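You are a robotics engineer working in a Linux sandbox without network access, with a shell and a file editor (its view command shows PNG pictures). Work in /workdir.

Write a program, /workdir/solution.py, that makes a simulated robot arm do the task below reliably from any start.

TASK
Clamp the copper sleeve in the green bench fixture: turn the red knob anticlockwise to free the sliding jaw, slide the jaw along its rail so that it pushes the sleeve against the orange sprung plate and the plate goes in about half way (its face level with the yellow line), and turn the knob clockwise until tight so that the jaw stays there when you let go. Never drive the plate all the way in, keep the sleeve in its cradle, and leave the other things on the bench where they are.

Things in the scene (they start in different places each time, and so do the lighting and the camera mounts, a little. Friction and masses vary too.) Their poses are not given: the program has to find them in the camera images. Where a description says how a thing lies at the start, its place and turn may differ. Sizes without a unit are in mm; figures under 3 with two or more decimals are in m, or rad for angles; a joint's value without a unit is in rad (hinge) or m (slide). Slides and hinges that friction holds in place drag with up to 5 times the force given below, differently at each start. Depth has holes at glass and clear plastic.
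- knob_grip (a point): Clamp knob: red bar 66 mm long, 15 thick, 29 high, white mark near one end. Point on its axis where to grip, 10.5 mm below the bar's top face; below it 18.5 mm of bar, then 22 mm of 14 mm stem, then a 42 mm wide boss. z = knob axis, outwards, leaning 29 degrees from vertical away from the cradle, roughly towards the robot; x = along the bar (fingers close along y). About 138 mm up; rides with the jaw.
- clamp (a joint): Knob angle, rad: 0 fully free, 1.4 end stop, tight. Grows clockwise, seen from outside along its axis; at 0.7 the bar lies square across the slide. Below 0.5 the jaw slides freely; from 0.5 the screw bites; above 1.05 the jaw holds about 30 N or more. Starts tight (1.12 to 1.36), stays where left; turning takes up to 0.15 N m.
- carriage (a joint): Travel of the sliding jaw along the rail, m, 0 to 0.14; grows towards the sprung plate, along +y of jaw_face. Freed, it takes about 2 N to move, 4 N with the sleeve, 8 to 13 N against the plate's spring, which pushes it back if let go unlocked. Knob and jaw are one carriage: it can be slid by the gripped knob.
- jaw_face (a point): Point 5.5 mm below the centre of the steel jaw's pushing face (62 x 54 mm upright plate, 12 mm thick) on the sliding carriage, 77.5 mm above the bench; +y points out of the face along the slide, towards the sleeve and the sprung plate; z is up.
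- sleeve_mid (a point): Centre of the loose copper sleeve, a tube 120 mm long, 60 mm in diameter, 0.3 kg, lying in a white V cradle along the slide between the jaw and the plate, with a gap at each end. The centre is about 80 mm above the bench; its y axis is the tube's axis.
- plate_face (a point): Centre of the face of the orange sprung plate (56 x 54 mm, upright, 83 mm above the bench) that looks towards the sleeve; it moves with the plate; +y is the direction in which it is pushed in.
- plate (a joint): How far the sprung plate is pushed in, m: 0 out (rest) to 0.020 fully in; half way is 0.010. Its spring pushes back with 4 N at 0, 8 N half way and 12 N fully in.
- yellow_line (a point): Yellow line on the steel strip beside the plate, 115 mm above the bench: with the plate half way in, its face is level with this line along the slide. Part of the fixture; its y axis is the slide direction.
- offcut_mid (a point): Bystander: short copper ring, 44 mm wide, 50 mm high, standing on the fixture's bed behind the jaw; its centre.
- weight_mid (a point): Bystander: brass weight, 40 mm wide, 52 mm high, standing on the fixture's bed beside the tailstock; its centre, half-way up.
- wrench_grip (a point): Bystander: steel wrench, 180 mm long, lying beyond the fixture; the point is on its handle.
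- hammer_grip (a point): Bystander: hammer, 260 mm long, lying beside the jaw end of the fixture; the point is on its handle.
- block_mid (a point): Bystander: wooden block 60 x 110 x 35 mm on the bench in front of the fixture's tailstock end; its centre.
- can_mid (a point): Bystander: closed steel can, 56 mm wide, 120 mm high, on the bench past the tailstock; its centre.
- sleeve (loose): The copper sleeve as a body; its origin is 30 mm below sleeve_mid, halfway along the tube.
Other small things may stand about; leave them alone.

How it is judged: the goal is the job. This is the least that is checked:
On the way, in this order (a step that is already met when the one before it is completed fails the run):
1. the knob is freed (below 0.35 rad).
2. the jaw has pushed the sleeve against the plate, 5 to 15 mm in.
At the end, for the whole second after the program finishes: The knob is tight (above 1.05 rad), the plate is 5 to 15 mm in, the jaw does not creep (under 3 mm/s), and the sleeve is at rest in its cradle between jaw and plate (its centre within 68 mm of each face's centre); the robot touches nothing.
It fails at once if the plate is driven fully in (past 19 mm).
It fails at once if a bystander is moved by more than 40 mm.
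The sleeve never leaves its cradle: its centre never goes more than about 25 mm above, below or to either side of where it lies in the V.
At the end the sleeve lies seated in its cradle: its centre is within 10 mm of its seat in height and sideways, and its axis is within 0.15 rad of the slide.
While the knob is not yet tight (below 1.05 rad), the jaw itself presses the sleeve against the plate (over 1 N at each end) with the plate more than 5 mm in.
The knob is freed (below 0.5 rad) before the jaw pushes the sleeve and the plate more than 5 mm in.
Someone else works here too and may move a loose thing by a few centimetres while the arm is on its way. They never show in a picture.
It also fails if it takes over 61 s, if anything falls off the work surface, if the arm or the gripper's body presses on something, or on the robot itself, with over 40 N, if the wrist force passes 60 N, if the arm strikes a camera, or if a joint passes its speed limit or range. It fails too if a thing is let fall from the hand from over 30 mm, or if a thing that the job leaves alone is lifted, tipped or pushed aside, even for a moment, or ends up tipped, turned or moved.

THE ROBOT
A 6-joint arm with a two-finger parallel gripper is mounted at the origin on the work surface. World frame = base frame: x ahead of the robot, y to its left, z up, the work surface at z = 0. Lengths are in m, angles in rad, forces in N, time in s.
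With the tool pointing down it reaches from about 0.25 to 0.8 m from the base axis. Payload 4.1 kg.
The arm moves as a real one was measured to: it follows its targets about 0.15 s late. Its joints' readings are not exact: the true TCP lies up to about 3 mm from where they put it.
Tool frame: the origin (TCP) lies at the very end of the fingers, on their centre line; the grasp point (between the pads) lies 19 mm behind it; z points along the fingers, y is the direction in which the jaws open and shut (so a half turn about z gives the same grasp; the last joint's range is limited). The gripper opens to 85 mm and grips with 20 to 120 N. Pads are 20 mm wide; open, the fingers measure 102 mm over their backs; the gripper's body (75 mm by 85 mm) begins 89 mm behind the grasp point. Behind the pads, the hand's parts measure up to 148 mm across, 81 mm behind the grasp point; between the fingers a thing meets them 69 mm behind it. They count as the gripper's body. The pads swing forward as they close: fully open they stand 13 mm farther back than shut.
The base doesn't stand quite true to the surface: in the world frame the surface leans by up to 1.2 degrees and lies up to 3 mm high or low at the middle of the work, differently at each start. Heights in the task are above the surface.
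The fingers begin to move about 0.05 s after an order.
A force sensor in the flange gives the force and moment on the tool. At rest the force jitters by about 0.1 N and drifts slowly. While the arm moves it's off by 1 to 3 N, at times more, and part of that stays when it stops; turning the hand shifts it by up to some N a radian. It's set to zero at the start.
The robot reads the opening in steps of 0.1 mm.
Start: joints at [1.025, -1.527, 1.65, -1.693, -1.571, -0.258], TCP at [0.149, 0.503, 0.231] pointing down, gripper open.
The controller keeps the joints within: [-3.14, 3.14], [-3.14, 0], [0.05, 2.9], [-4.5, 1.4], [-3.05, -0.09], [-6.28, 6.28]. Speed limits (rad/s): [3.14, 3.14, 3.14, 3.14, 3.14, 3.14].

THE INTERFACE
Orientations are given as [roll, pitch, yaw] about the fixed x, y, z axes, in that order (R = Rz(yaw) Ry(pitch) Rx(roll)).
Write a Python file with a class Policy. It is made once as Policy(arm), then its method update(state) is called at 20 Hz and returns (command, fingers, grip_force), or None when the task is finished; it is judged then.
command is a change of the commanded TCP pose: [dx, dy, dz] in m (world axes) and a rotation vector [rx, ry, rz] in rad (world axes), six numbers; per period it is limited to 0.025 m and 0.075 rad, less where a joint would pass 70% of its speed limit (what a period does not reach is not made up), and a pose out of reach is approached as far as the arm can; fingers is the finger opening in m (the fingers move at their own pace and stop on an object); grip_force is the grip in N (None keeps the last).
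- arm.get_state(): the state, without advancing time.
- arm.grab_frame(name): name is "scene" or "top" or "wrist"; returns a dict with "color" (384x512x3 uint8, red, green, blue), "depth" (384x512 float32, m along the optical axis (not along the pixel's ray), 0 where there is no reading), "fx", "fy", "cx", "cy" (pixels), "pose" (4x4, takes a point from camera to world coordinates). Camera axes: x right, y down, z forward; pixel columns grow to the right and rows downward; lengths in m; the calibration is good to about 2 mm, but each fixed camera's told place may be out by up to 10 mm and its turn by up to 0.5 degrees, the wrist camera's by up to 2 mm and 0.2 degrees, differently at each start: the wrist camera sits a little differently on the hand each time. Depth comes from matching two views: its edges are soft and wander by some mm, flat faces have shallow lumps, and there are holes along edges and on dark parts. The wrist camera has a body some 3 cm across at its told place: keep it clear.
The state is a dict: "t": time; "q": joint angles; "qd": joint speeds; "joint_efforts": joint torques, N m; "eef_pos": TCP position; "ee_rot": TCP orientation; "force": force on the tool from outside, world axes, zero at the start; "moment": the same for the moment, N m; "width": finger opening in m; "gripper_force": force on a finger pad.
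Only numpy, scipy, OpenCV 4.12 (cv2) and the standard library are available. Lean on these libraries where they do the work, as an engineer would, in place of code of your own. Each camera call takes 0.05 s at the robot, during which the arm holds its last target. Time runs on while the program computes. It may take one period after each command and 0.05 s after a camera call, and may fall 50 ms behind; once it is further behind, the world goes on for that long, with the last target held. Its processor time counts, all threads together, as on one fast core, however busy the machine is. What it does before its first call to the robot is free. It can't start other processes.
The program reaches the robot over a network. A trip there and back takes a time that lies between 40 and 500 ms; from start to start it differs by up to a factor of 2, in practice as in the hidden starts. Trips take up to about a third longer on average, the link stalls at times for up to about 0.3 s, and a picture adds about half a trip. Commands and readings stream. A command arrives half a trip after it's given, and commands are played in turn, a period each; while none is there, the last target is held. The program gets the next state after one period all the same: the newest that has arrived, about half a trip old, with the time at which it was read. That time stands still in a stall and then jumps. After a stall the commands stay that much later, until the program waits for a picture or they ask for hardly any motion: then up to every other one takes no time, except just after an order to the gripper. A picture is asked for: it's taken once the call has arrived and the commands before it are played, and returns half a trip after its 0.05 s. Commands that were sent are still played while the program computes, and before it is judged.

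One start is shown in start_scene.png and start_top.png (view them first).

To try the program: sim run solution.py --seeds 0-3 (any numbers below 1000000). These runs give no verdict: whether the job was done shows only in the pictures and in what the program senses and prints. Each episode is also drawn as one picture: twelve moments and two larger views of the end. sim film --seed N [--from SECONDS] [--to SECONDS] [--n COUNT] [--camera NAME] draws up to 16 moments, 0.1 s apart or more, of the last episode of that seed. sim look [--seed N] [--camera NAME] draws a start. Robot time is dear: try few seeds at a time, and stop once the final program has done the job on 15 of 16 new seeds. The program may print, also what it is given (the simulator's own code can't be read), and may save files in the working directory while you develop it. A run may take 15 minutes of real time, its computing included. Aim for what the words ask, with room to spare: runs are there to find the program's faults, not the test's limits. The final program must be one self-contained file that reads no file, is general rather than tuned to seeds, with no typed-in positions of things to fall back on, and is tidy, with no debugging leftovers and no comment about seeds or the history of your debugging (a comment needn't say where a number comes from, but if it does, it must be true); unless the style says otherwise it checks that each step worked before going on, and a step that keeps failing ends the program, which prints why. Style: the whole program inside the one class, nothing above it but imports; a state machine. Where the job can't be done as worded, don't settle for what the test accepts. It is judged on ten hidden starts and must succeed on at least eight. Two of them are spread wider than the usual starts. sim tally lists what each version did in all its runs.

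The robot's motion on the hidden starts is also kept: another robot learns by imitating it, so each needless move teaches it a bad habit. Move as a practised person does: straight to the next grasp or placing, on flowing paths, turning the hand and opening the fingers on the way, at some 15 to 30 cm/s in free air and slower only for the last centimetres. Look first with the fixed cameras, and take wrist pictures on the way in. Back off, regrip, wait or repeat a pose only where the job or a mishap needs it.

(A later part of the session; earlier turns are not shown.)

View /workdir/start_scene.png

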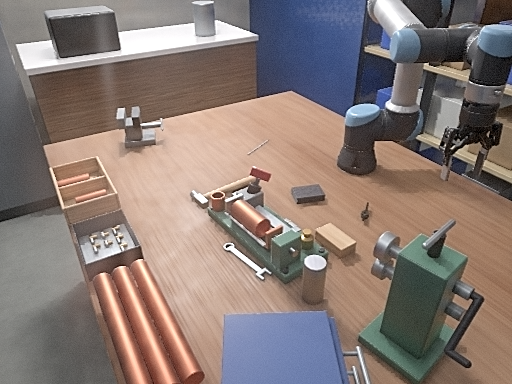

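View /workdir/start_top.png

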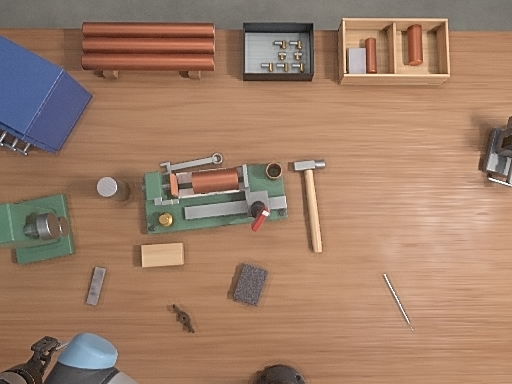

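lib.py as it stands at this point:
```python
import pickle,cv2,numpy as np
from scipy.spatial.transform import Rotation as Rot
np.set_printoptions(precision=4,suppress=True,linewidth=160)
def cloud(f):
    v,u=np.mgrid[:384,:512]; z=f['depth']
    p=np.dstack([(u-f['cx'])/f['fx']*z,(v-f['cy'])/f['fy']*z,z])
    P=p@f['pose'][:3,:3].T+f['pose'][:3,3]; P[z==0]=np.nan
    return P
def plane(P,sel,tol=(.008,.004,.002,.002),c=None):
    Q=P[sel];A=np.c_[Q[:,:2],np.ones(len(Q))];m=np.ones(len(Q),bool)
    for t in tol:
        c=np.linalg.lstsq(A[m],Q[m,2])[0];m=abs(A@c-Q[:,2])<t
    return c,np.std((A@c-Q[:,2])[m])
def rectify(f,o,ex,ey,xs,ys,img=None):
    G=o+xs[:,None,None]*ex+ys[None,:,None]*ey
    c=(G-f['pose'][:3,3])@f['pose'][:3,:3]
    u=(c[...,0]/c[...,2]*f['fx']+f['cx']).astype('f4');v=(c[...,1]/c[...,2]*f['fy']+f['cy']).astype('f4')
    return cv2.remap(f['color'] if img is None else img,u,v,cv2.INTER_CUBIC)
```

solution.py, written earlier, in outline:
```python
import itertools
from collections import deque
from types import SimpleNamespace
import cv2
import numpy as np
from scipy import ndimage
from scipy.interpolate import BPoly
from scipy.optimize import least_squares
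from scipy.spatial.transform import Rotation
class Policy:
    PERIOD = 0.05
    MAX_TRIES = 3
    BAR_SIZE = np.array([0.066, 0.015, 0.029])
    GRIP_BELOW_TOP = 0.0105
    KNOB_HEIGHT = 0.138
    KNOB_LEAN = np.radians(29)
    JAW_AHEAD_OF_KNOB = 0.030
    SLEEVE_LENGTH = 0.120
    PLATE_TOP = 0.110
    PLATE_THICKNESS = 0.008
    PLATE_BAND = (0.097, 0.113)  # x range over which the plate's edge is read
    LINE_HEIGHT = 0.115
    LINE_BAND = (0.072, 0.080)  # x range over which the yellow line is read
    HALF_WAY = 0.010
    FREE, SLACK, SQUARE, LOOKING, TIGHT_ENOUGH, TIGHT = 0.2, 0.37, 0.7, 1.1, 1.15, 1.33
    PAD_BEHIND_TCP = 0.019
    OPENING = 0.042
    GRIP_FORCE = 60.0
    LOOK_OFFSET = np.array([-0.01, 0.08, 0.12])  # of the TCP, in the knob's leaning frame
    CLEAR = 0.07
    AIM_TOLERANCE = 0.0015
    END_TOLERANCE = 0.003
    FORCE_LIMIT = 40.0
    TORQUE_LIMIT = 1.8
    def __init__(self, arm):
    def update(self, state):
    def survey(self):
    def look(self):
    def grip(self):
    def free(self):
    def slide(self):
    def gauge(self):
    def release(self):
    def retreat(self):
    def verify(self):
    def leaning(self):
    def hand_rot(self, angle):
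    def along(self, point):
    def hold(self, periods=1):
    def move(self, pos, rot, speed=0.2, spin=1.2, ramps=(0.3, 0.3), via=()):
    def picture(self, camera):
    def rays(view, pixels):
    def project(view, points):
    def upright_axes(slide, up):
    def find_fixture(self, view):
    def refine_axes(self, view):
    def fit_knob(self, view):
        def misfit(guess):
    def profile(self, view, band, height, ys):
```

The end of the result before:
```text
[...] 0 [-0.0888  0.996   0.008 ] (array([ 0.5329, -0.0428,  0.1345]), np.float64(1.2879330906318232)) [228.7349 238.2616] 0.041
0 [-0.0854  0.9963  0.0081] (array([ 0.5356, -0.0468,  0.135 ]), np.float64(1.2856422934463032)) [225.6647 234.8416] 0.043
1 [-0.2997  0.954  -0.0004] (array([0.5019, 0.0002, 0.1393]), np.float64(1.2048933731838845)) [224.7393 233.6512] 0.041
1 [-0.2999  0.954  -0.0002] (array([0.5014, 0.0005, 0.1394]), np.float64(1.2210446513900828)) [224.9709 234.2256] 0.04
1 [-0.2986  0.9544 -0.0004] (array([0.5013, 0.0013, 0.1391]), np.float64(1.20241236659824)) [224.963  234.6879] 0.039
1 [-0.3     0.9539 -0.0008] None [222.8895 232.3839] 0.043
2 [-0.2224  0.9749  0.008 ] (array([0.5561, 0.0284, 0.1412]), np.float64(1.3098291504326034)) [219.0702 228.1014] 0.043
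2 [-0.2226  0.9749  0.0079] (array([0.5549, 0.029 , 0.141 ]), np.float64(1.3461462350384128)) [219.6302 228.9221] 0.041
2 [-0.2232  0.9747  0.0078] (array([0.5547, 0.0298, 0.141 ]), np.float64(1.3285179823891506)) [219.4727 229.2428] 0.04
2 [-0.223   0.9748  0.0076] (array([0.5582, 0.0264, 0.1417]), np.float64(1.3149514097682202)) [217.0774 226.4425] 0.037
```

```bash
cd /workdir; cat solution.py hooks.py > dev.py; sim run dev.py --seeds 0-1; cat > lg.py <<'E'
from lib import *
import sys,glob
D=pickle.load(open(sys.argv[1],'rb'));F=D['axes'];A=F@Rot.from_euler('y',-np.radians(29)).as_matrix()
step=int(sys.argv[2]) if len(sys.argv)>2 else 2
np.set_printoptions(precision=1,suppress=True,linewidth=200,formatter={'float':'{:7.1f}'.format})
f0=m0=None
for i,(st,s,p,r,c) in enumerate(D['log']):
    if s in('look',): continue
    if f0 is None or s=='grip': f0=st['force'];m0=st['moment'];p0=p
    if i%step and c<.02: continue
    ang=lambda R:.7-(Rot.from_matrix(A).inv()*R*Rot.from_euler('x',np.pi)).as_rotvec()[2]
    print('%5.2f %-8s'%(st['t'],s),(p-p0)@A*1000,(st['eef_pos']-p0)@A*1000,'a %.3f %.3f'%(ang(Rot.from_rotvec(r)),ang(Rot.from_euler('xyz',st['ee_rot']))),'F',(st['force']-f0)@A,'Mz %.2f'%((st['moment']-m0)@A[:,2]),'w %.1f g %.0f'%(st['width']*1000,st['gripper_force']),'cpu %.3f'%c if c>.02 else '')
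E
for f in logs/*; do echo $f; python3 lg.py $f 3; done
```

```text
seed 0: ran (13.56 s, 0.05 s of it while the program computed)
  peaks (forces smoothed over 0.04 s; joint_speed as a share of its limit): {'wrist_N': 13.42, 'joint_speed': 0.37}
  printed:
    knob at 1.32 rad, jaw to go 77.3 mm, plate 1.0
    gauge 11.851532786716458 -1.370251746384582
    end 8.984916434821207 0.7463646055106687 1.296882435752319 [-0.12610226 -0.24278257  0.44051464]
    log 17829_43
seed 1: ran (13.44 s)
  peaks (forces smoothed over 0.04 s; joint_speed as a share of its limit): {'wrist_N': 16.86, 'joint_speed': 0.38}
  printed:
    knob at 1.21 rad, jaw to go 97.3 mm, plate 1.0
    gauge 9.734253455776988 -1.2537096938581016
    end 9.736844309336597 0.7436994525822915 1.302528286562563 [0.53345081 0.31659945 0.23018461]
    log 17829_67
seed 0 drawn, picture: /workdir/pics/film_13_0.png
seed 1 drawn, picture: /workdir/pics/film_13_1.png
2 run
logs/17829_43.pkl
 2.62 grip     [    0.0     0.0     0.0] [   -5.9    13.3     2.9] a 1.109 1.069 F [    0.0     0.0     0.0] Mz 0.00 w 42.1 g 0 cpu 0.052
 3.02 grip     [    0.0     0.0     0.0] [    0.1     5.1     1.8] a 1.115 1.108 F [    0.0     0.0     0.0] Mz 0.00 w 42.1 g 0 
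 3.17 grip     [    0.0     0.0     0.0] [    0.8    27.2    11.4] a 1.145 1.109 F [    0.0     0.0     0.0] Mz 0.00 w 42.1 g 0 
 3.33 grip     [    0.0     0.0     0.0] [    1.4    46.3    25.5] a 1.182 1.116 F [    0.0     0.0     0.0] Mz 0.00 w 42.1 g 0 
 3.48 grip     [    0.0     0.0     0.0] [    1.6    45.7    40.0] a 1.219 1.142 F [    0.0     0.0     0.0] Mz 0.00 w 42.1 g 0 
 3.62 grip     [    0.0     0.0     0.0] [    1.3    31.5    52.8] a 1.255 1.176 F [    0.0     0.0     0.0] Mz 0.00 w 42.1 g 0 
 3.77 grip     [    0.0     0.0     0.0] [    0.9    14.6    55.2] a 1.285 1.213 F [    0.0     0.0     0.0] Mz 0.00 w 42.1 g 0 
 3.92 grip     [    0.0     0.0     0.0] [    0.5     4.5    45.3] a 1.305 1.248 F [    0.0     0.0     0.0] Mz 0.00 w 42.1 g 0 
 4.08 grip     [    0.0     0.0     0.0] [    0.2     0.9    29.0] a 1.315 1.279 F [    0.0     0.0     0.0] Mz 0.00 w 42.1 g 0 
 4.22 grip     [    0.0     0.0     0.0] [   -0.1     0.1    13.5] a 1.317 1.300 F [    0.0     0.0     0.0] Mz 0.00 w 42.1 g 0 
 4.38 free     [    0.0     0.0     0.0] [   -0.1     0.0     3.9] a 1.317 1.312 F [   -0.6     0.4    -0.0] Mz -0.01 w 42.1 g 0 
 4.53 free     [    0.0     0.0     0.0] [   -0.1     0.0     0.7] a 1.317 1.316 F [   -0.2     0.3     0.1] Mz -0.01 w 40.6 g 0 
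 4.67 free     [    0.0     0.0     0.0] [    0.0     0.1     0.1] a 1.317 1.317 F [    3.9     7.6     4.4] Mz -0.08 w 18.6 g 5 
 4.83 free     [    0.0     0.0     0.0] [    0.9     0.7     0.5] a 1.317 1.316 F [    2.4     7.9     9.3] Mz -0.05 w 11.9 g 61 
 4.97 free     [    0.0     0.0     0.0] [    0.9     0.7     0.5] a 1.317 1.316 F [    2.4     7.7     9.2] Mz -0.06 w 11.9 g 61 
 5.12 free     [    0.0     0.0     0.0] [    0.9     0.7     0.5] a 1.317 1.316 F [    2.2     7.8     9.5] Mz -0.05 w 11.9 g 61 
 5.28 free     [    0.0     0.0     0.0] [    0.9     0.7     0.5] a 1.317 1.316 F [    2.4     7.7     9.4] Mz -0.05 w 11.9 g 61 
 5.42 slide    [    0.0     0.0     0.0] [    0.9     0.7     0.5] a 1.286 1.316 F [    2.5     7.6     9.4] Mz -0.05 w 11.9 g 61 
 5.58 slide    [    0.0     0.0     0.0] [    0.9     0.7     0.5] a 1.141 1.315 F [    2.4     7.8     9.1] Mz -0.06 w 11.9 g 61 
 5.72 slide    [    0.0     0.0     0.0] [    0.9     0.6     0.5] a 0.964 1.282 F [    2.7     6.8     9.8] Mz -0.07 w 11.9 g 62 
 5.87 slide    [    0.0    -0.0    -0.0] [    0.8     0.5     0.5] a 0.788 1.169 F [    1.5     5.7    10.4] Mz -0.08 w 11.9 g 62 
 6.02 slide    [    0.0     0.0     0.0] [    0.7     0.2     0.5] a 0.612 1.004 F [    0.6     5.1    10.4] Mz -0.08 w 11.9 g 62 
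 6.17 slide    [    0.0     0.0     0.0] [    0.6    -0.2     0.5] a 0.435 0.820 F [    0.5     2.8    10.1] Mz -0.09 w 11.9 g 61 
 6.33 slide    [   -0.0     0.0     0.0] [    0.6    -0.5     0.5] a 0.268 0.644 F [    0.7     0.8     8.3] Mz -0.10 w 11.9 g 61 
 6.47 slide    [    0.0     0.0     0.0] [    0.6    -0.6     0.5] a 0.201 0.468 F [    1.2     3.1     7.2] Mz -0.09 w 11.9 g 61 
 6.62 slide    [    0.0     0.0     0.0] [    0.7    -0.3     0.5] a 0.200 0.305 F [    1.6     7.7     7.2] Mz 0.00 w 11.9 g 61 
 6.78 slide    [    0.0     0.0     0.0] [    0.8    -0.2     0.5] a 0.200 0.221 F [    1.7     6.6     6.2] Mz 0.03 w 11.9 g 61 
 6.92 slide    [    0.0     0.0     0.0] [    0.8    -0.2     0.5] a 0.200 0.203 F [    2.1     7.2     5.9] Mz 0.05 w 11.9 g 61 
 7.08 gauge    [    0.0     2.1    -0.0] [    0.8    -0.2     0.5] a 0.205 0.200 F [    2.2     7.9     6.1] Mz 0.05 w 11.9 g 61 
 7.22 gauge    [   -0.0    11.6     0.0] [    0.8    -0.1     0.5] a 0.226 0.200 F [    2.0     6.9     6.0] Mz 0.05 w 11.9 g 61 
 7.37 gauge    [    0.0    23.2    -0.0] [    0.8     1.5     0.5] a 0.251 0.204 F [    2.4     4.0     4.9] Mz 0.04 w 11.9 g 61 
 7.53 gauge    [   -0.0    34.8     0.0] [    0.8     9.5     0.5] a 0.276 0.222 F [    3.0     3.2     4.3] Mz 0.04 w 11.9 g 61 
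 7.67 gauge    [   -0.0    46.3     0.0] [    0.9    19.9     0.5] a 0.302 0.245 F [    2.5     3.0     3.7] Mz 0.05 w 11.9 g 61 
 7.83 gauge    [   -0.0    57.0     0.0] [    0.9    32.1     0.5] a 0.325 0.272 F [    3.9     4.3     3.5] Mz 0.05 w 11.9 g 61 
 7.97 gauge    [    0.0    65.8    -0.0] [    0.9    42.9     0.5] a 0.345 0.295 F [    3.8     2.0     3.8] Mz 0.04 w 11.9 g 61 
 8.12 gauge    [    0.0    72.0     0.0] [    1.0    54.2     0.5] a 0.359 0.320 F [    4.4     1.4     2.8] Mz 0.11 w 11.9 g 61 
 8.27 gauge    [    0.0    75.6     0.0] [    1.0    62.8     0.5] a 0.366 0.339 F [    5.3     1.5     1.8] Mz 0.12 w 11.9 g 61 
 8.43 gauge    [   -0.0    77.1     0.0] [    1.0    69.5     0.5] a 0.370 0.355 F [    6.1    -3.9    -0.4] Mz 0.10 w 11.9 g 61 
 8.57 gauge    [    0.0    77.3     0.0] [    1.0    73.2     0.6] a 0.370 0.364 F [    6.5    -4.8    -1.1] Mz 0.09 w 11.9 g 60 
 8.72 gauge    [    0.0    77.3     0.0] [    1.0    75.1     0.6] a 0.370 0.369 F [    6.6    -5.7    -0.9] Mz 0.09 w 11.9 g 60 
 9.12 release  [    0.0    77.3     0.0] [    1.0    75.7     0.6] a 0.400 0.370 F [    6.7    -5.6    -1.0] Mz 0.09 w 11.9 g 60 
 9.27 release  [    0.0    77.3     0.0] [    1.0    75.8     0.6] a 0.539 0.371 F [    6.9    -5.7    -1.2] Mz 0.09 w 11.9 g 60 
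 9.42 release  [   -0.0    77.3     0.0] [    1.0    75.8     0.5] a 0.709 0.403 F [    6.2    -5.3    -0.6] Mz 0.12 w 11.9 g 60 
 9.57 release  [    0.0    77.3     0.0] [    1.0    76.1     0.5] a 0.878 0.528 F [    5.8    -3.6     0.9] Mz 0.12 w 11.9 g 61 
 9.72 release  [    0.0    77.3    -0.0] [    1.0    76.3     0.5] a 1.048 0.664 F [    5.1    -2.2     1.7] Mz 0.12 w 11.9 g 61 
 9.88 release  [    0.0    77.3    -0.0] [    1.0    76.6     0.5] a 1.216 0.821 F [    5.4    -0.4     2.9] Mz 0.12 w 11.9 g 61 
10.03 release  [    0.0    77.3     0.0] [    1.1    77.0     0.5] a 1.321 0.988 F [    5.8     2.0     1.2] Mz 0.13 w 11.9 g 61 
10.18 release  [    0.0    77.3     0.0] [    1.2    77.2     0.5] a 1.330 1.155 F [    7.6     2.4     0.9] Mz 0.12 w 11.9 g 61 
10.32 release  [    0.0    77.3     0.0] [    1.3    77.5     0.6] a 1.330 1.280 F [    9.0     2.9    -0.2] Mz 0.12 w 11.9 g 61 
10.47 release  [    0.0    77.3     0.0] [    1.3    77.6     0.6] a 1.330 1.321 F [    9.3     3.0    -0.9] Mz 0.10 w 11.9 g 60 
10.62 retreat  [    0.0    77.3     0.0] [    1.3    77.6     0.6] a 1.330 1.328 F [    9.2     3.1    -0.8] Mz 0.11 w 11.9 g 60 
10.77 retreat  [    0.0    77.3     0.0] [    1.3    77.6     0.6] a 1.330 1.329 F [    9.3     3.2    -0.7] Mz 0.11 w 11.9 g 60 
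10.93 retreat  [    0.0    77.3     0.0] [    0.0    77.3     0.0] a 1.330 1.330 F [   -0.5    -0.0    -0.2] Mz -0.02 w 31.6 g 0 
11.07 retreat  [    0.0    77.3     0.0] [   -0.0    77.3    -0.0] a 1.330 1.330 F [   -0.3     0.1    -0.2] Mz -0.01 w 42.1 g 0 
11.22 verify   [   -0.0    77.3     1.6] [    0.0    77.3     0.0] a 1.330 1.330 F [   -0.1    -0.1    -0.1] Mz -0.02 w 42.1 g 0 
11.38 verify   [    0.0    77.3    19.9] [    0.0    77.3     0.0] a 1.330 1.330 F [   -0.5    -0.3    -0.2] Mz -0.02 w 42.1 g 0 
11.53 verify   [   -0.0    77.3    49.4] [   -0.1    77.3     1.3] a 1.330 1.330 F [   -0.5    -0.1    -1.0] Mz -0.01 w 42.1 g 0 
11.68 verify   [   -0.0    77.3    77.5] [   -0.2    77.3    13.9] a 1.330 1.330 F [   -0.5    -0.9    -0.8] Mz -0.01 w 42.1 g 0 
11.82 verify   [   -0.0    77.3    88.8] [    0.1    77.1    38.0] a 1.330 1.330 F [   -0.9    -0.5    -0.3] Mz -0.00 w 42.1 g 0 
11.93 None     [    0.0    77.3    89.0] [    0.4    77.1    58.7] a 1.330 1.330 F [    0.0    -0.9    -0.1] Mz -0.02 w 42.1 g 0 cpu 0.035
logs/17829_67.pkl
 2.54 grip     [    0.0     0.0     0.0] [   -2.5    11.5     1.1] a 1.103 1.072 F [    0.0     0.0     0.0] Mz 0.00 w 42.1 g 0 cpu 0.052
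 2.89 grip     [    0.0     0.0     0.0] [   -0.8    10.5     4.0] a 1.110 1.102 F [    0.0     0.0     0.0] Mz 0.00 w 42.1 g 0 
 3.04 grip     [    0.0     0.0     0.0] [   -2.4    33.1    14.6] a 1.126 1.104 F [    0.0     0.0     0.0] Mz 0.00 w 42.1 g 0 
 3.19 grip     [    0.0     0.0     0.0] [   -2.9    44.1    24.8] a 1.144 1.112 F [    0.0     0.0     0.0] Mz 0.00 w 42.1 g 0 
 3.34 grip     [    0.0     0.0     0.0] [   -2.6    40.9    34.3] a 1.162 1.128 F [    0.0     0.0     0.0] Mz 0.00 w 42.1 g 0 
 3.48 grip     [    0.0     0.0     0.0] [   -1.9    31.1    46.1] a 1.179 1.144 F [    0.0     0.0     0.0] Mz 0.00 w 42.1 g 0 
 3.63 grip     [    0.0     0.0     0.0] [   -0.8    15.9    50.4] a 1.195 1.161 F [    0.0     0.0     0.0] Mz 0.00 w 42.1 g 0 
 3.78 grip     [    0.0     0.0     0.0] [   -0.1     5.3    43.7] a 1.206 1.179 F [    0.0     0.0     0.0] Mz 0.00 w 42.1 g 0 
 3.94 grip     [    0.0     0.0     0.0] [    0.0     1.0    28.6] a 1.212 1.195 F [    0.0     0.0     0.0] Mz 0.00 w 42.1 g 0 
 4.09 grip     [    0.0     0.0     0.0] [   -0.0     0.1    14.3] a 1.214 1.206 F [    0.0     0.0     0.0] Mz 0.00 w 42.1 g 0 
 4.24 free     [    0.0     0.0     0.0] [   -0.1     0.0     4.5] a 1.214 1.212 F [    0.1     0.3    -0.2] Mz 0.00 w 42.1 g 0 
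 4.39 free     [    0.0     0.0     0.0] [   -0.1     0.0     0.8] a 1.214 1.214 F [   -0.3     0.4     0.3] Mz 0.00 w 42.1 g 0 
 4.53 free     [    0.0     0.0     0.0] [   -0.0     0.0     0.1] a 1.214 1.214 F [   -0.3     0.3     0.0] Mz -0.01 w 22.4 g 0 
 4.69 free     [    0.0     0.0     0.0] [    0.3     0.3     0.3] a 1.214 1.214 F [   -3.9     6.6    15.2] Mz -0.04 w 11.9 g 61 
 4.84 free     [    0.0     0.0     0.0] [    0.3     0.3     0.3] a 1.214 1.214 F [   -3.9     6.5    14.9] Mz -0.05 w 11.9 g 61 
 4.99 free     [    0.0     0.0     0.0] [    0.3     0.3     0.3] a 1.214 1.214 F [   -4.0     6.5    15.2] Mz -0.04 w 11.9 g 61 
 5.13 free     [    0.0     0.0     0.0] [    0.3     0.3     0.3] a 1.214 1.214 F [   -3.6     6.7    15.0] Mz -0.05 w 11.9 g 61 
 5.29 slide    [   -0.0     0.0    -0.0] [    0.3     0.3     0.3] a 1.205 1.214 F [   -4.0     6.8    15.3] Mz -0.04 w 11.9 g 61 
 5.44 slide    [   -0.0     0.0     0.0] [    0.3     0.3     0.3] a 1.094 1.214 F [   -3.6     6.6    15.3] Mz -0.07 w 11.9 g 61 
 5.59 slide    [   -0.0     0.0     0.0] [    0.3     0.2     0.3] a 0.916 1.187 F [   -3.7     6.4    14.7] Mz -0.08 w 11.9 g 61 
 5.74 slide    [   -0.0     0.0     0.0] [    0.2     0.0     0.3] a 0.737 1.073 F [   -4.1     3.9    14.2] Mz -0.08 w 11.9 g 61 
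 5.89 slide    [   -0.0     0.0     0.0] [    0.1    -0.2     0.3] a 0.558 0.907 F [   -4.3     0.1    12.1] Mz -0.08 w 11.9 g 61 
 6.04 slide    [    0.0     0.0     0.0] [    0.0    -0.5     0.3] a 0.379 0.730 F [   -2.5    -4.5    10.3] Mz -0.08 w 11.9 g 61 
 6.18 slide    [    0.0     0.0     0.0] [    0.0    -0.8     0.3] a 0.232 0.561 F [   -1.0    -7.4     7.0] Mz -0.08 w 11.9 g 60 
 6.34 slide    [    0.0     0.0     0.0] [    0.1    -0.8     0.3] a 0.200 0.375 F [   -0.4    -6.4     6.9] Mz -0.07 w 11.9 g 60 
 6.49 slide    [    0.0     0.0     0.0] [    0.2    -0.4     0.3] a 0.200 0.248 F [    1.0    -2.7     9.4] Mz 0.05 w 11.9 g 61 
 6.64 slide    [    0.0     0.0     0.0] [    0.2    -0.3     0.3] a 0.200 0.208 F [    1.8    -2.3     9.3] Mz 0.08 w 11.9 g 61 
 6.79 gauge    [   -0.0     0.1    -0.0] [    0.3    -0.3     0.3] a 0.200 0.201 F [    1.9    -2.4     9.3] Mz 0.07 w 11.9 g 61 
 6.94 gauge    [   -0.0     4.5     0.0] [    0.3    -0.3     0.3] a 0.208 0.200 F [    1.8    -2.3     9.4] Mz 0.07 w 11.9 g 61 
 7.09 gauge    [   -0.0    15.6     0.0] [    0.2     0.2     0.3] a 0.227 0.201 F [    2.0    -3.3     8.3] Mz 0.07 w 11.9 g 61 
 7.23 gauge    [   -0.0    27.2     0.0] [    0.2     4.8     0.3] a 0.248 0.210 F [    2.1    -9.5     5.1] Mz 0.04 w 11.9 g 60 
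 7.39 gauge    [   -0.0    38.9    -0.0] [    0.2    15.5     0.3] a 0.268 0.229 F [    1.9    -7.5     5.5] Mz 0.05 w 11.9 g 61 
 7.54 gauge    [    0.0    50.6    -0.0] [    0.3    27.0     0.3] a 0.288 0.248 F [    1.8    -7.6     6.1] Mz 0.04 w 11.9 g 61 
 7.69 gauge    [    0.0    62.2    -0.0] [    0.4    38.6     0.4] a 0.309 0.269 F [    2.0    -8.1     6.2] Mz 0.06 w 11.9 g 61 
 7.84 gauge    [    0.0    73.4    -0.0] [    0.4    50.3     0.4] a 0.328 0.289 F [    2.9    -6.5     6.9] Mz 0.04 w 11.9 g 61 
 7.99 gauge    [   -0.0    83.0     0.0] [    0.5    61.7     0.4] a 0.345 0.309 F [    4.1    -9.5     5.6] Mz 0.12 w 11.9 g 61 
 8.14 gauge    [    0.0    90.2     0.0] [    0.6    72.7     0.4] a 0.358 0.328 F [    4.4    -9.3     5.0] Mz 0.12 w 11.9 g 61 
 8.29 gauge    [   -0.0    94.7     0.0] [    0.6    82.1     0.4] a 0.366 0.345 F [    4.2    -9.0     5.2] Mz 0.12 w 11.9 g 61 
 8.44 gauge    [    0.0    96.8    -0.0] [    0.6    88.7     0.5] a 0.369 0.357 F [    5.3   -13.9     0.3] Mz 0.11 w 11.9 g 60 
 8.59 gauge    [    0.0    97.3    -0.0] [    0.6    92.9     0.5] a 0.370 0.365 F [    5.9   -15.2    -0.3] Mz 0.10 w 11.9 g 60 
 8.74 gauge    [    0.0    97.3    -0.0] [    0.6    94.9     0.5] a 0.370 0.369 F [    6.1   -16.2    -0.7] Mz 0.09 w 11.9 g 60 
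 9.09 release  [    0.0    97.3    -0.0] [    0.6    95.6     0.5] a 0.380 0.370 F [    6.2   -16.2    -0.7] Mz 0.10 w 11.9 g 60 
 9.24 release  [    0.0    97.3    -0.0] [    0.6    95.7     0.5] a 0.491 0.371 F [    6.3   -16.0    -0.8] Mz 0.10 w 11.9 g 60 
 9.39 release  [    0.0    97.3    -0.0] [    0.6    95.7     0.5] a 0.670 0.401 F [    5.4   -15.3    -0.4] Mz 0.11 w 11.9 g 60 
 9.54 release  [    0.0    97.3    -0.0] [    0.6    95.9     0.5] a 0.850 0.520 F [    4.5   -12.4     2.1] Mz 0.12 w 11.9 g 60 
 9.69 release  [   -0.0    97.3     0.0] [    0.6    96.2     0.5] a 1.030 0.689 F [    3.8    -9.3     4.4] Mz 0.14 w 11.9 g 61 
 9.84 release  [    0.0    97.3    -0.0] [    0.6    96.5     0.4] a 1.209 0.867 F [    2.7    -6.0     6.2] Mz 0.12 w 11.9 g 61 
 9.99 release  [    0.0    97.3    -0.0] [    0.7    96.8     0.4] a 1.320 1.043 F [    2.3    -2.2     5.4] Mz 0.13 w 11.9 g 61 
10.13 release  [    0.0    97.3    -0.0] [    0.8    97.1     0.5] a 1.330 1.199 F [    4.2     0.1     5.2] Mz 0.12 w 11.9 g 61 
10.29 release  [    0.0    97.3    -0.0] [    0.9    97.2     0.5] a 1.330 1.302 F [    5.2     1.4     4.0] Mz 0.11 w 11.9 g 61 
10.44 release  [    0.0    97.3    -0.0] [    0.9    97.3     0.5] a 1.330 1.325 F [    5.3     2.1     4.4] Mz 0.11 w 11.9 g 61 
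10.59 retreat  [    0.0    97.3    -0.0] [    1.0    97.3     0.5] a 1.330 1.329 F [    5.0     2.4     4.0] Mz 0.11 w 11.9 g 61 
10.74 retreat  [    0.0    97.3    -0.0] [    0.5    97.3     0.2] a 1.330 1.329 F [    0.3     0.3    -0.3] Mz -0.01 w 17.8 g 0 
10.89 retreat  [    0.0    97.3    -0.0] [    0.0    97.3     0.0] a 1.330 1.330 F [    0.2     0.6     0.0] Mz -0.00 w 40.3 g 0 
11.04 retreat  [    0.0    97.3    -0.0] [    0.0    97.3     0.0] a 1.330 1.330 F [    0.1     0.2    -0.1] Mz -0.01 w 42.1 g 0 
11.19 verify   [    0.0    97.3     1.6] [    0.0    97.3     0.0] a 1.330 1.330 F [    0.3     0.5    -0.0] Mz 0.00 w 42.1 g 0 
11.34 verify   [   -0.0    97.3    19.9] [   -0.0    97.2     0.0] a 1.330 1.330 F [    0.1     0.5    -0.3] Mz -0.01 w 42.1 g 0 
11.49 verify   [   -0.0    97.3    49.4] [   -0.2    97.3     4.2] a 1.330 1.330 F [   -0.2     0.4    -1.8] Mz -0.01 w 42.1 g 0 
11.64 verify   [    0.0    97.3    77.5] [   -0.1    97.2    23.0] a 1.330 1.330 F [   -0.3     0.1    -0.7] Mz -0.00 w 42.1 g 0 
11.78 verify   [    0.0    97.3    88.8] [    0.3    96.9    49.2] a 1.330 1.330 F [    0.3     0.6    -1.1] Mz -0.01 w 42.1 g 0 
11.88 None     [    0.0    97.3    89.0] [    0.5    96.9    67.5] a 1.330 1.330 F [   -0.0     1.5     0.9] Mz 0.00 w 42.1 g 0 cpu 0.030
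```

View /workdir/pics/film_13_0.png

```bash
cd /workdir; cat > v3.py <<'E'
from lib import *
import sys
rows=[]
for fn in sys.argv[1:]:
    D=pickle.load(open(fn,'rb'));r=[]
    ws=[x for x in D['frames'] if x[0]=='wrist'];m=ws[1][3]
    F=m['axes'];kl=(m['knob']-m['origin'])@F;o=m['origin']+F[:,0]*kl[0]
    from solution import Policy
    p=Policy(type('A',(),{'grab_frame':lambda s,n:ws[0][2]})());p.origin,p.axes,p.knob=m['origin'],F,m['knob'];l=p.read_gauge(p.picture('w'))[1]
    for n,s,f,_,st in [ws[0],ws[1],ws[-1]]:
        xs=np.arange(.13,.06,-.0002);ys=l+np.arange(.04,-.03,-.0002)
        r.append(rectify(f,o+F[:,2]*.11,F[:,0],F[:,1],xs,ys))
    r.append(cv2.resize(ws[1][2]['color'],(468,len(xs))))
    rows.append(np.hstack(r))
cv2.imwrite('a.png',np.vstack(rows)[...,::-1])
E
python3 v3.py logs/*
```

View /workdir/a.png

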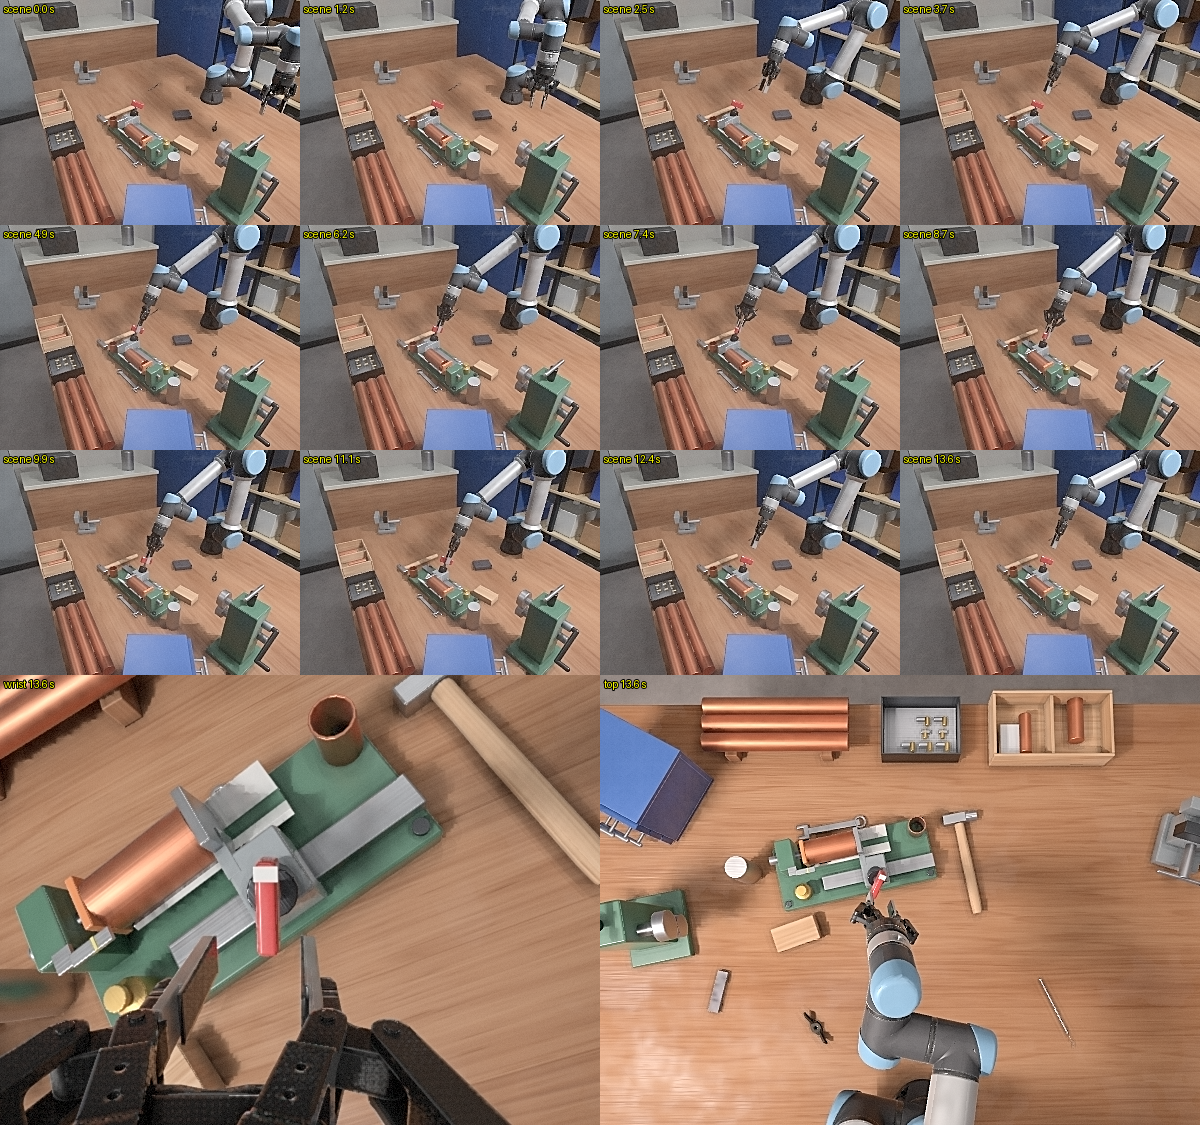

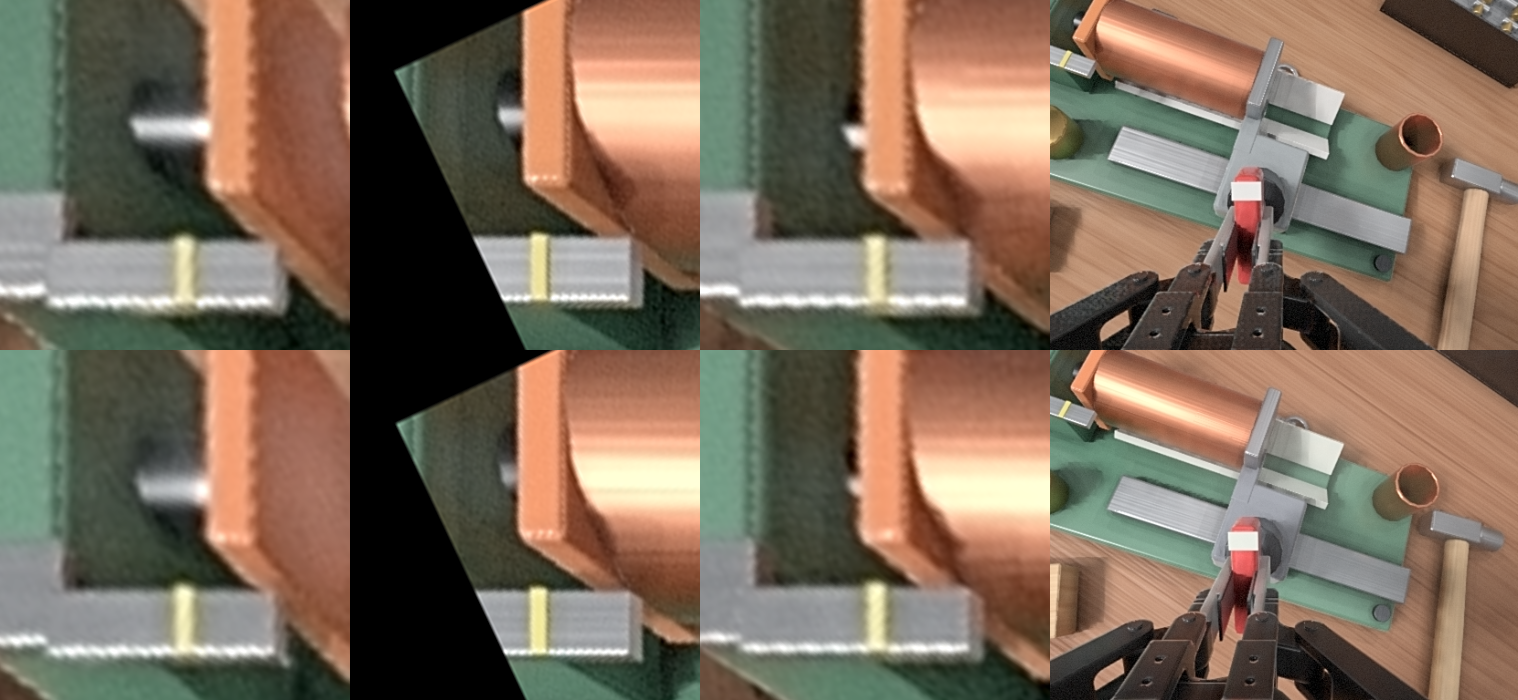

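```bash
cd /workdir; cat > t6.py <<'E'
from lib import *
from solution import Policy
import glob
np.set_printoptions(precision=0,linewidth=250)
for fn in sorted(glob.glob('logs/*')):
    D=pickle.load(open(fn,'rb'));ws=[x for x in D['frames'] if x[0]=='wrist'];m=ws[1][3]
    for w in ws:
        p=Policy(type('A',(),{'grab_frame':lambda s,n:w[2]})());p.origin,p.axes,p.knob=m['origin'],m['axes'],m['knob']
        v=p.picture('w');f,l=p.read_gauge(v);ys=l+np.arange(-.012,.022,.001)
        r,g,b=p.profile(v,p.PLATE_BAND,.11,ys);print(w[1],(f-l)*1000+18);print(np.array([(ys-l)*1000,r,r-g]))
E
python3 t6.py
```

```text
look 8.981281040331869
[[-12. -11. -10.  -9.  -8.  -7.  -6.  -5.  -4.  -3.  -2.  -1.   0.   1.   2.   3.   4.   5.   6.   7.   8.   9.  10.  11.  12.  13.  14.  15.  16.  17.  18.  19.  20.  21.]
 [151. 171. 194. 223. 234. 235. 234. 232. 228. 227. 216. 173. 135. 117. 108. 104. 103.  99.  95.  93.  87.  86.  84.  82.  84.  76.  63.  59.  60.  63.  63.  64.  66.  66.]
 [ 67.  69.  72.  75.  77.  78.  78.  75.  70.  61.  46.  30.  19.  10.   4.  -1.  -3.  -3.  -4.  -4.  -4.  -4.  -4.  -5.  -5.  -6.  -7.  -7.  -7.  -8.  -8.  -8.  -8.  -9.]]
gauge 19.851532786716458
[[-12. -11. -10.  -9.  -8.  -7.  -6.  -5.  -4.  -3.  -2.  -1.   0.   1.   2.   3.   4.   5.   6.   7.   8.   9.  10.  11.  12.  13.  14.  15.  16.  17.  18.  19.  20.  21.]
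 [237. 234. 228. 219. 209. 199. 190. 177. 153. 142. 176. 214. 234. 236. 237. 238. 238. 235. 233. 148.  84.  86.  89.  83.  60.  59.  62.  63.  64.  63.  62.  67.  72.  76.]
 [ 48.  47.  46.  44.  44.  44.  45.  47.  55.  61.  66.  72.  77.  80.  81.  81.  80.  75.  59.  34.  12.   0.  -3.  -5.  -6.  -6.  -7.  -7.  -7.  -6.  -6.  -6.  -6.  -5.]]
verify 16.98491643482121
[[-12. -11. -10.  -9.  -8.  -7.  -6.  -5.  -4.  -3.  -2.  -1.   0.   1.   2.   3.   4.   5.   6.   7.   8.   9.  10.  11.  12.  13.  14.  15.  16.  17.  18.  19.  20.  21.]
 [252. 249. 244. 237. 229. 218. 203. 183. 158. 158. 182. 219. 234. 236. 236. 235. 233. 231. 213. 153. 104.  85.  70.  59.  54.  56.  62.  66.  65.  65.  65.  64.  63.  63.]
 [ 40.  39.  40.  40.  41.  41.  44.  51.  60.  64.  69.  72.  76.  78.  79.  76.  71.  62.  49.  34.  20.   9.   2.  -2.  -4.  -5.  -5.  -5.  -5.  -5.  -5.  -5.  -5.  -5.]]
look 8.980543761918852
[[-12. -11. -10.  -9.  -8.  -7.  -6.  -5.  -4.  -3.  -2.  -1.   0.   1.   2.   3.   4.   5.   6.   7.   8.   9.  10.  11.  12.  13.  14.  15.  16.  17.  18.  19.  20.  21.]
 [156. 176. 203. 232. 243. 244. 244. 242. 239. 237. 224. 186. 154. 132. 119. 112. 108. 106. 100.  97.  94.  91.  88.  85.  76.  64.  60.  63.  66.  67.  69.  70.  70.  72.]
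 [ 63.  68.  73.  78.  82.  85.  85.  82.  76.  66.  51.  35.  20.  11.   3.  -1.  -3.  -4.  -4.  -5.  -5.  -5.  -5.  -6.  -6.  -7.  -8.  -8.  -9.  -9.  -9.  -9.  -9. -10.]]
gauge 17.73425345577699
[[-12. -11. -10.  -9.  -8.  -7.  -6.  -5.  -4.  -3.  -2.  -1.   0.   1.   2.   3.   4.   5.   6.   7.   8.   9.  10.  11.  12.  13.  14.  15.  16.  17.  18.  19.  20.  21.]
 [252. 252. 251. 248. 242. 234. 223. 207. 188. 158. 159. 193. 233. 247. 246. 247. 248. 247. 244. 238. 133.  84.  85.  73.  64.  68.  71.  71.  71.  69.  70.  68.  74.  77.]
 [ 28.  28.  28.  28.  29.  34.  38.  45.  52.  63.  70.  76.  81.  86.  88.  88.  89.  87.  81.  62.  35.  12.   1.  -3.  -4.  -5.  -5.  -5.  -6.  -5.  -5.  -5.  -5.  -4.]]
verify 17.736844309336597
[[-12. -11. -10.  -9.  -8.  -7.  -6.  -5.  -4.  -3.  -2.  -1.   0.   1.   2.   3.   4.   5.   6.   7.   8.   9.  10.  11.  12.  13.  14.  15.  16.  17.  18.  19.  20.  21.]
 [253. 252. 251. 246. 239. 230. 219. 202. 173. 147. 167. 200. 233. 244. 245. 244. 243. 242. 239. 211. 141.  84.  67.  64.  62.  62.  65.  67.  70.  70.  69.  68.  67.  64.]
 [ 29.  29.  30.  32.  36.  39.  43.  51.  60.  66.  71.  76.  80.  84.  86.  86.  83.  77.  67.  52.  36.  21.  10.   2.  -2.  -4.  -4.  -5.  -5.  -5.  -5.  -5.  -6.  -6.]]
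```

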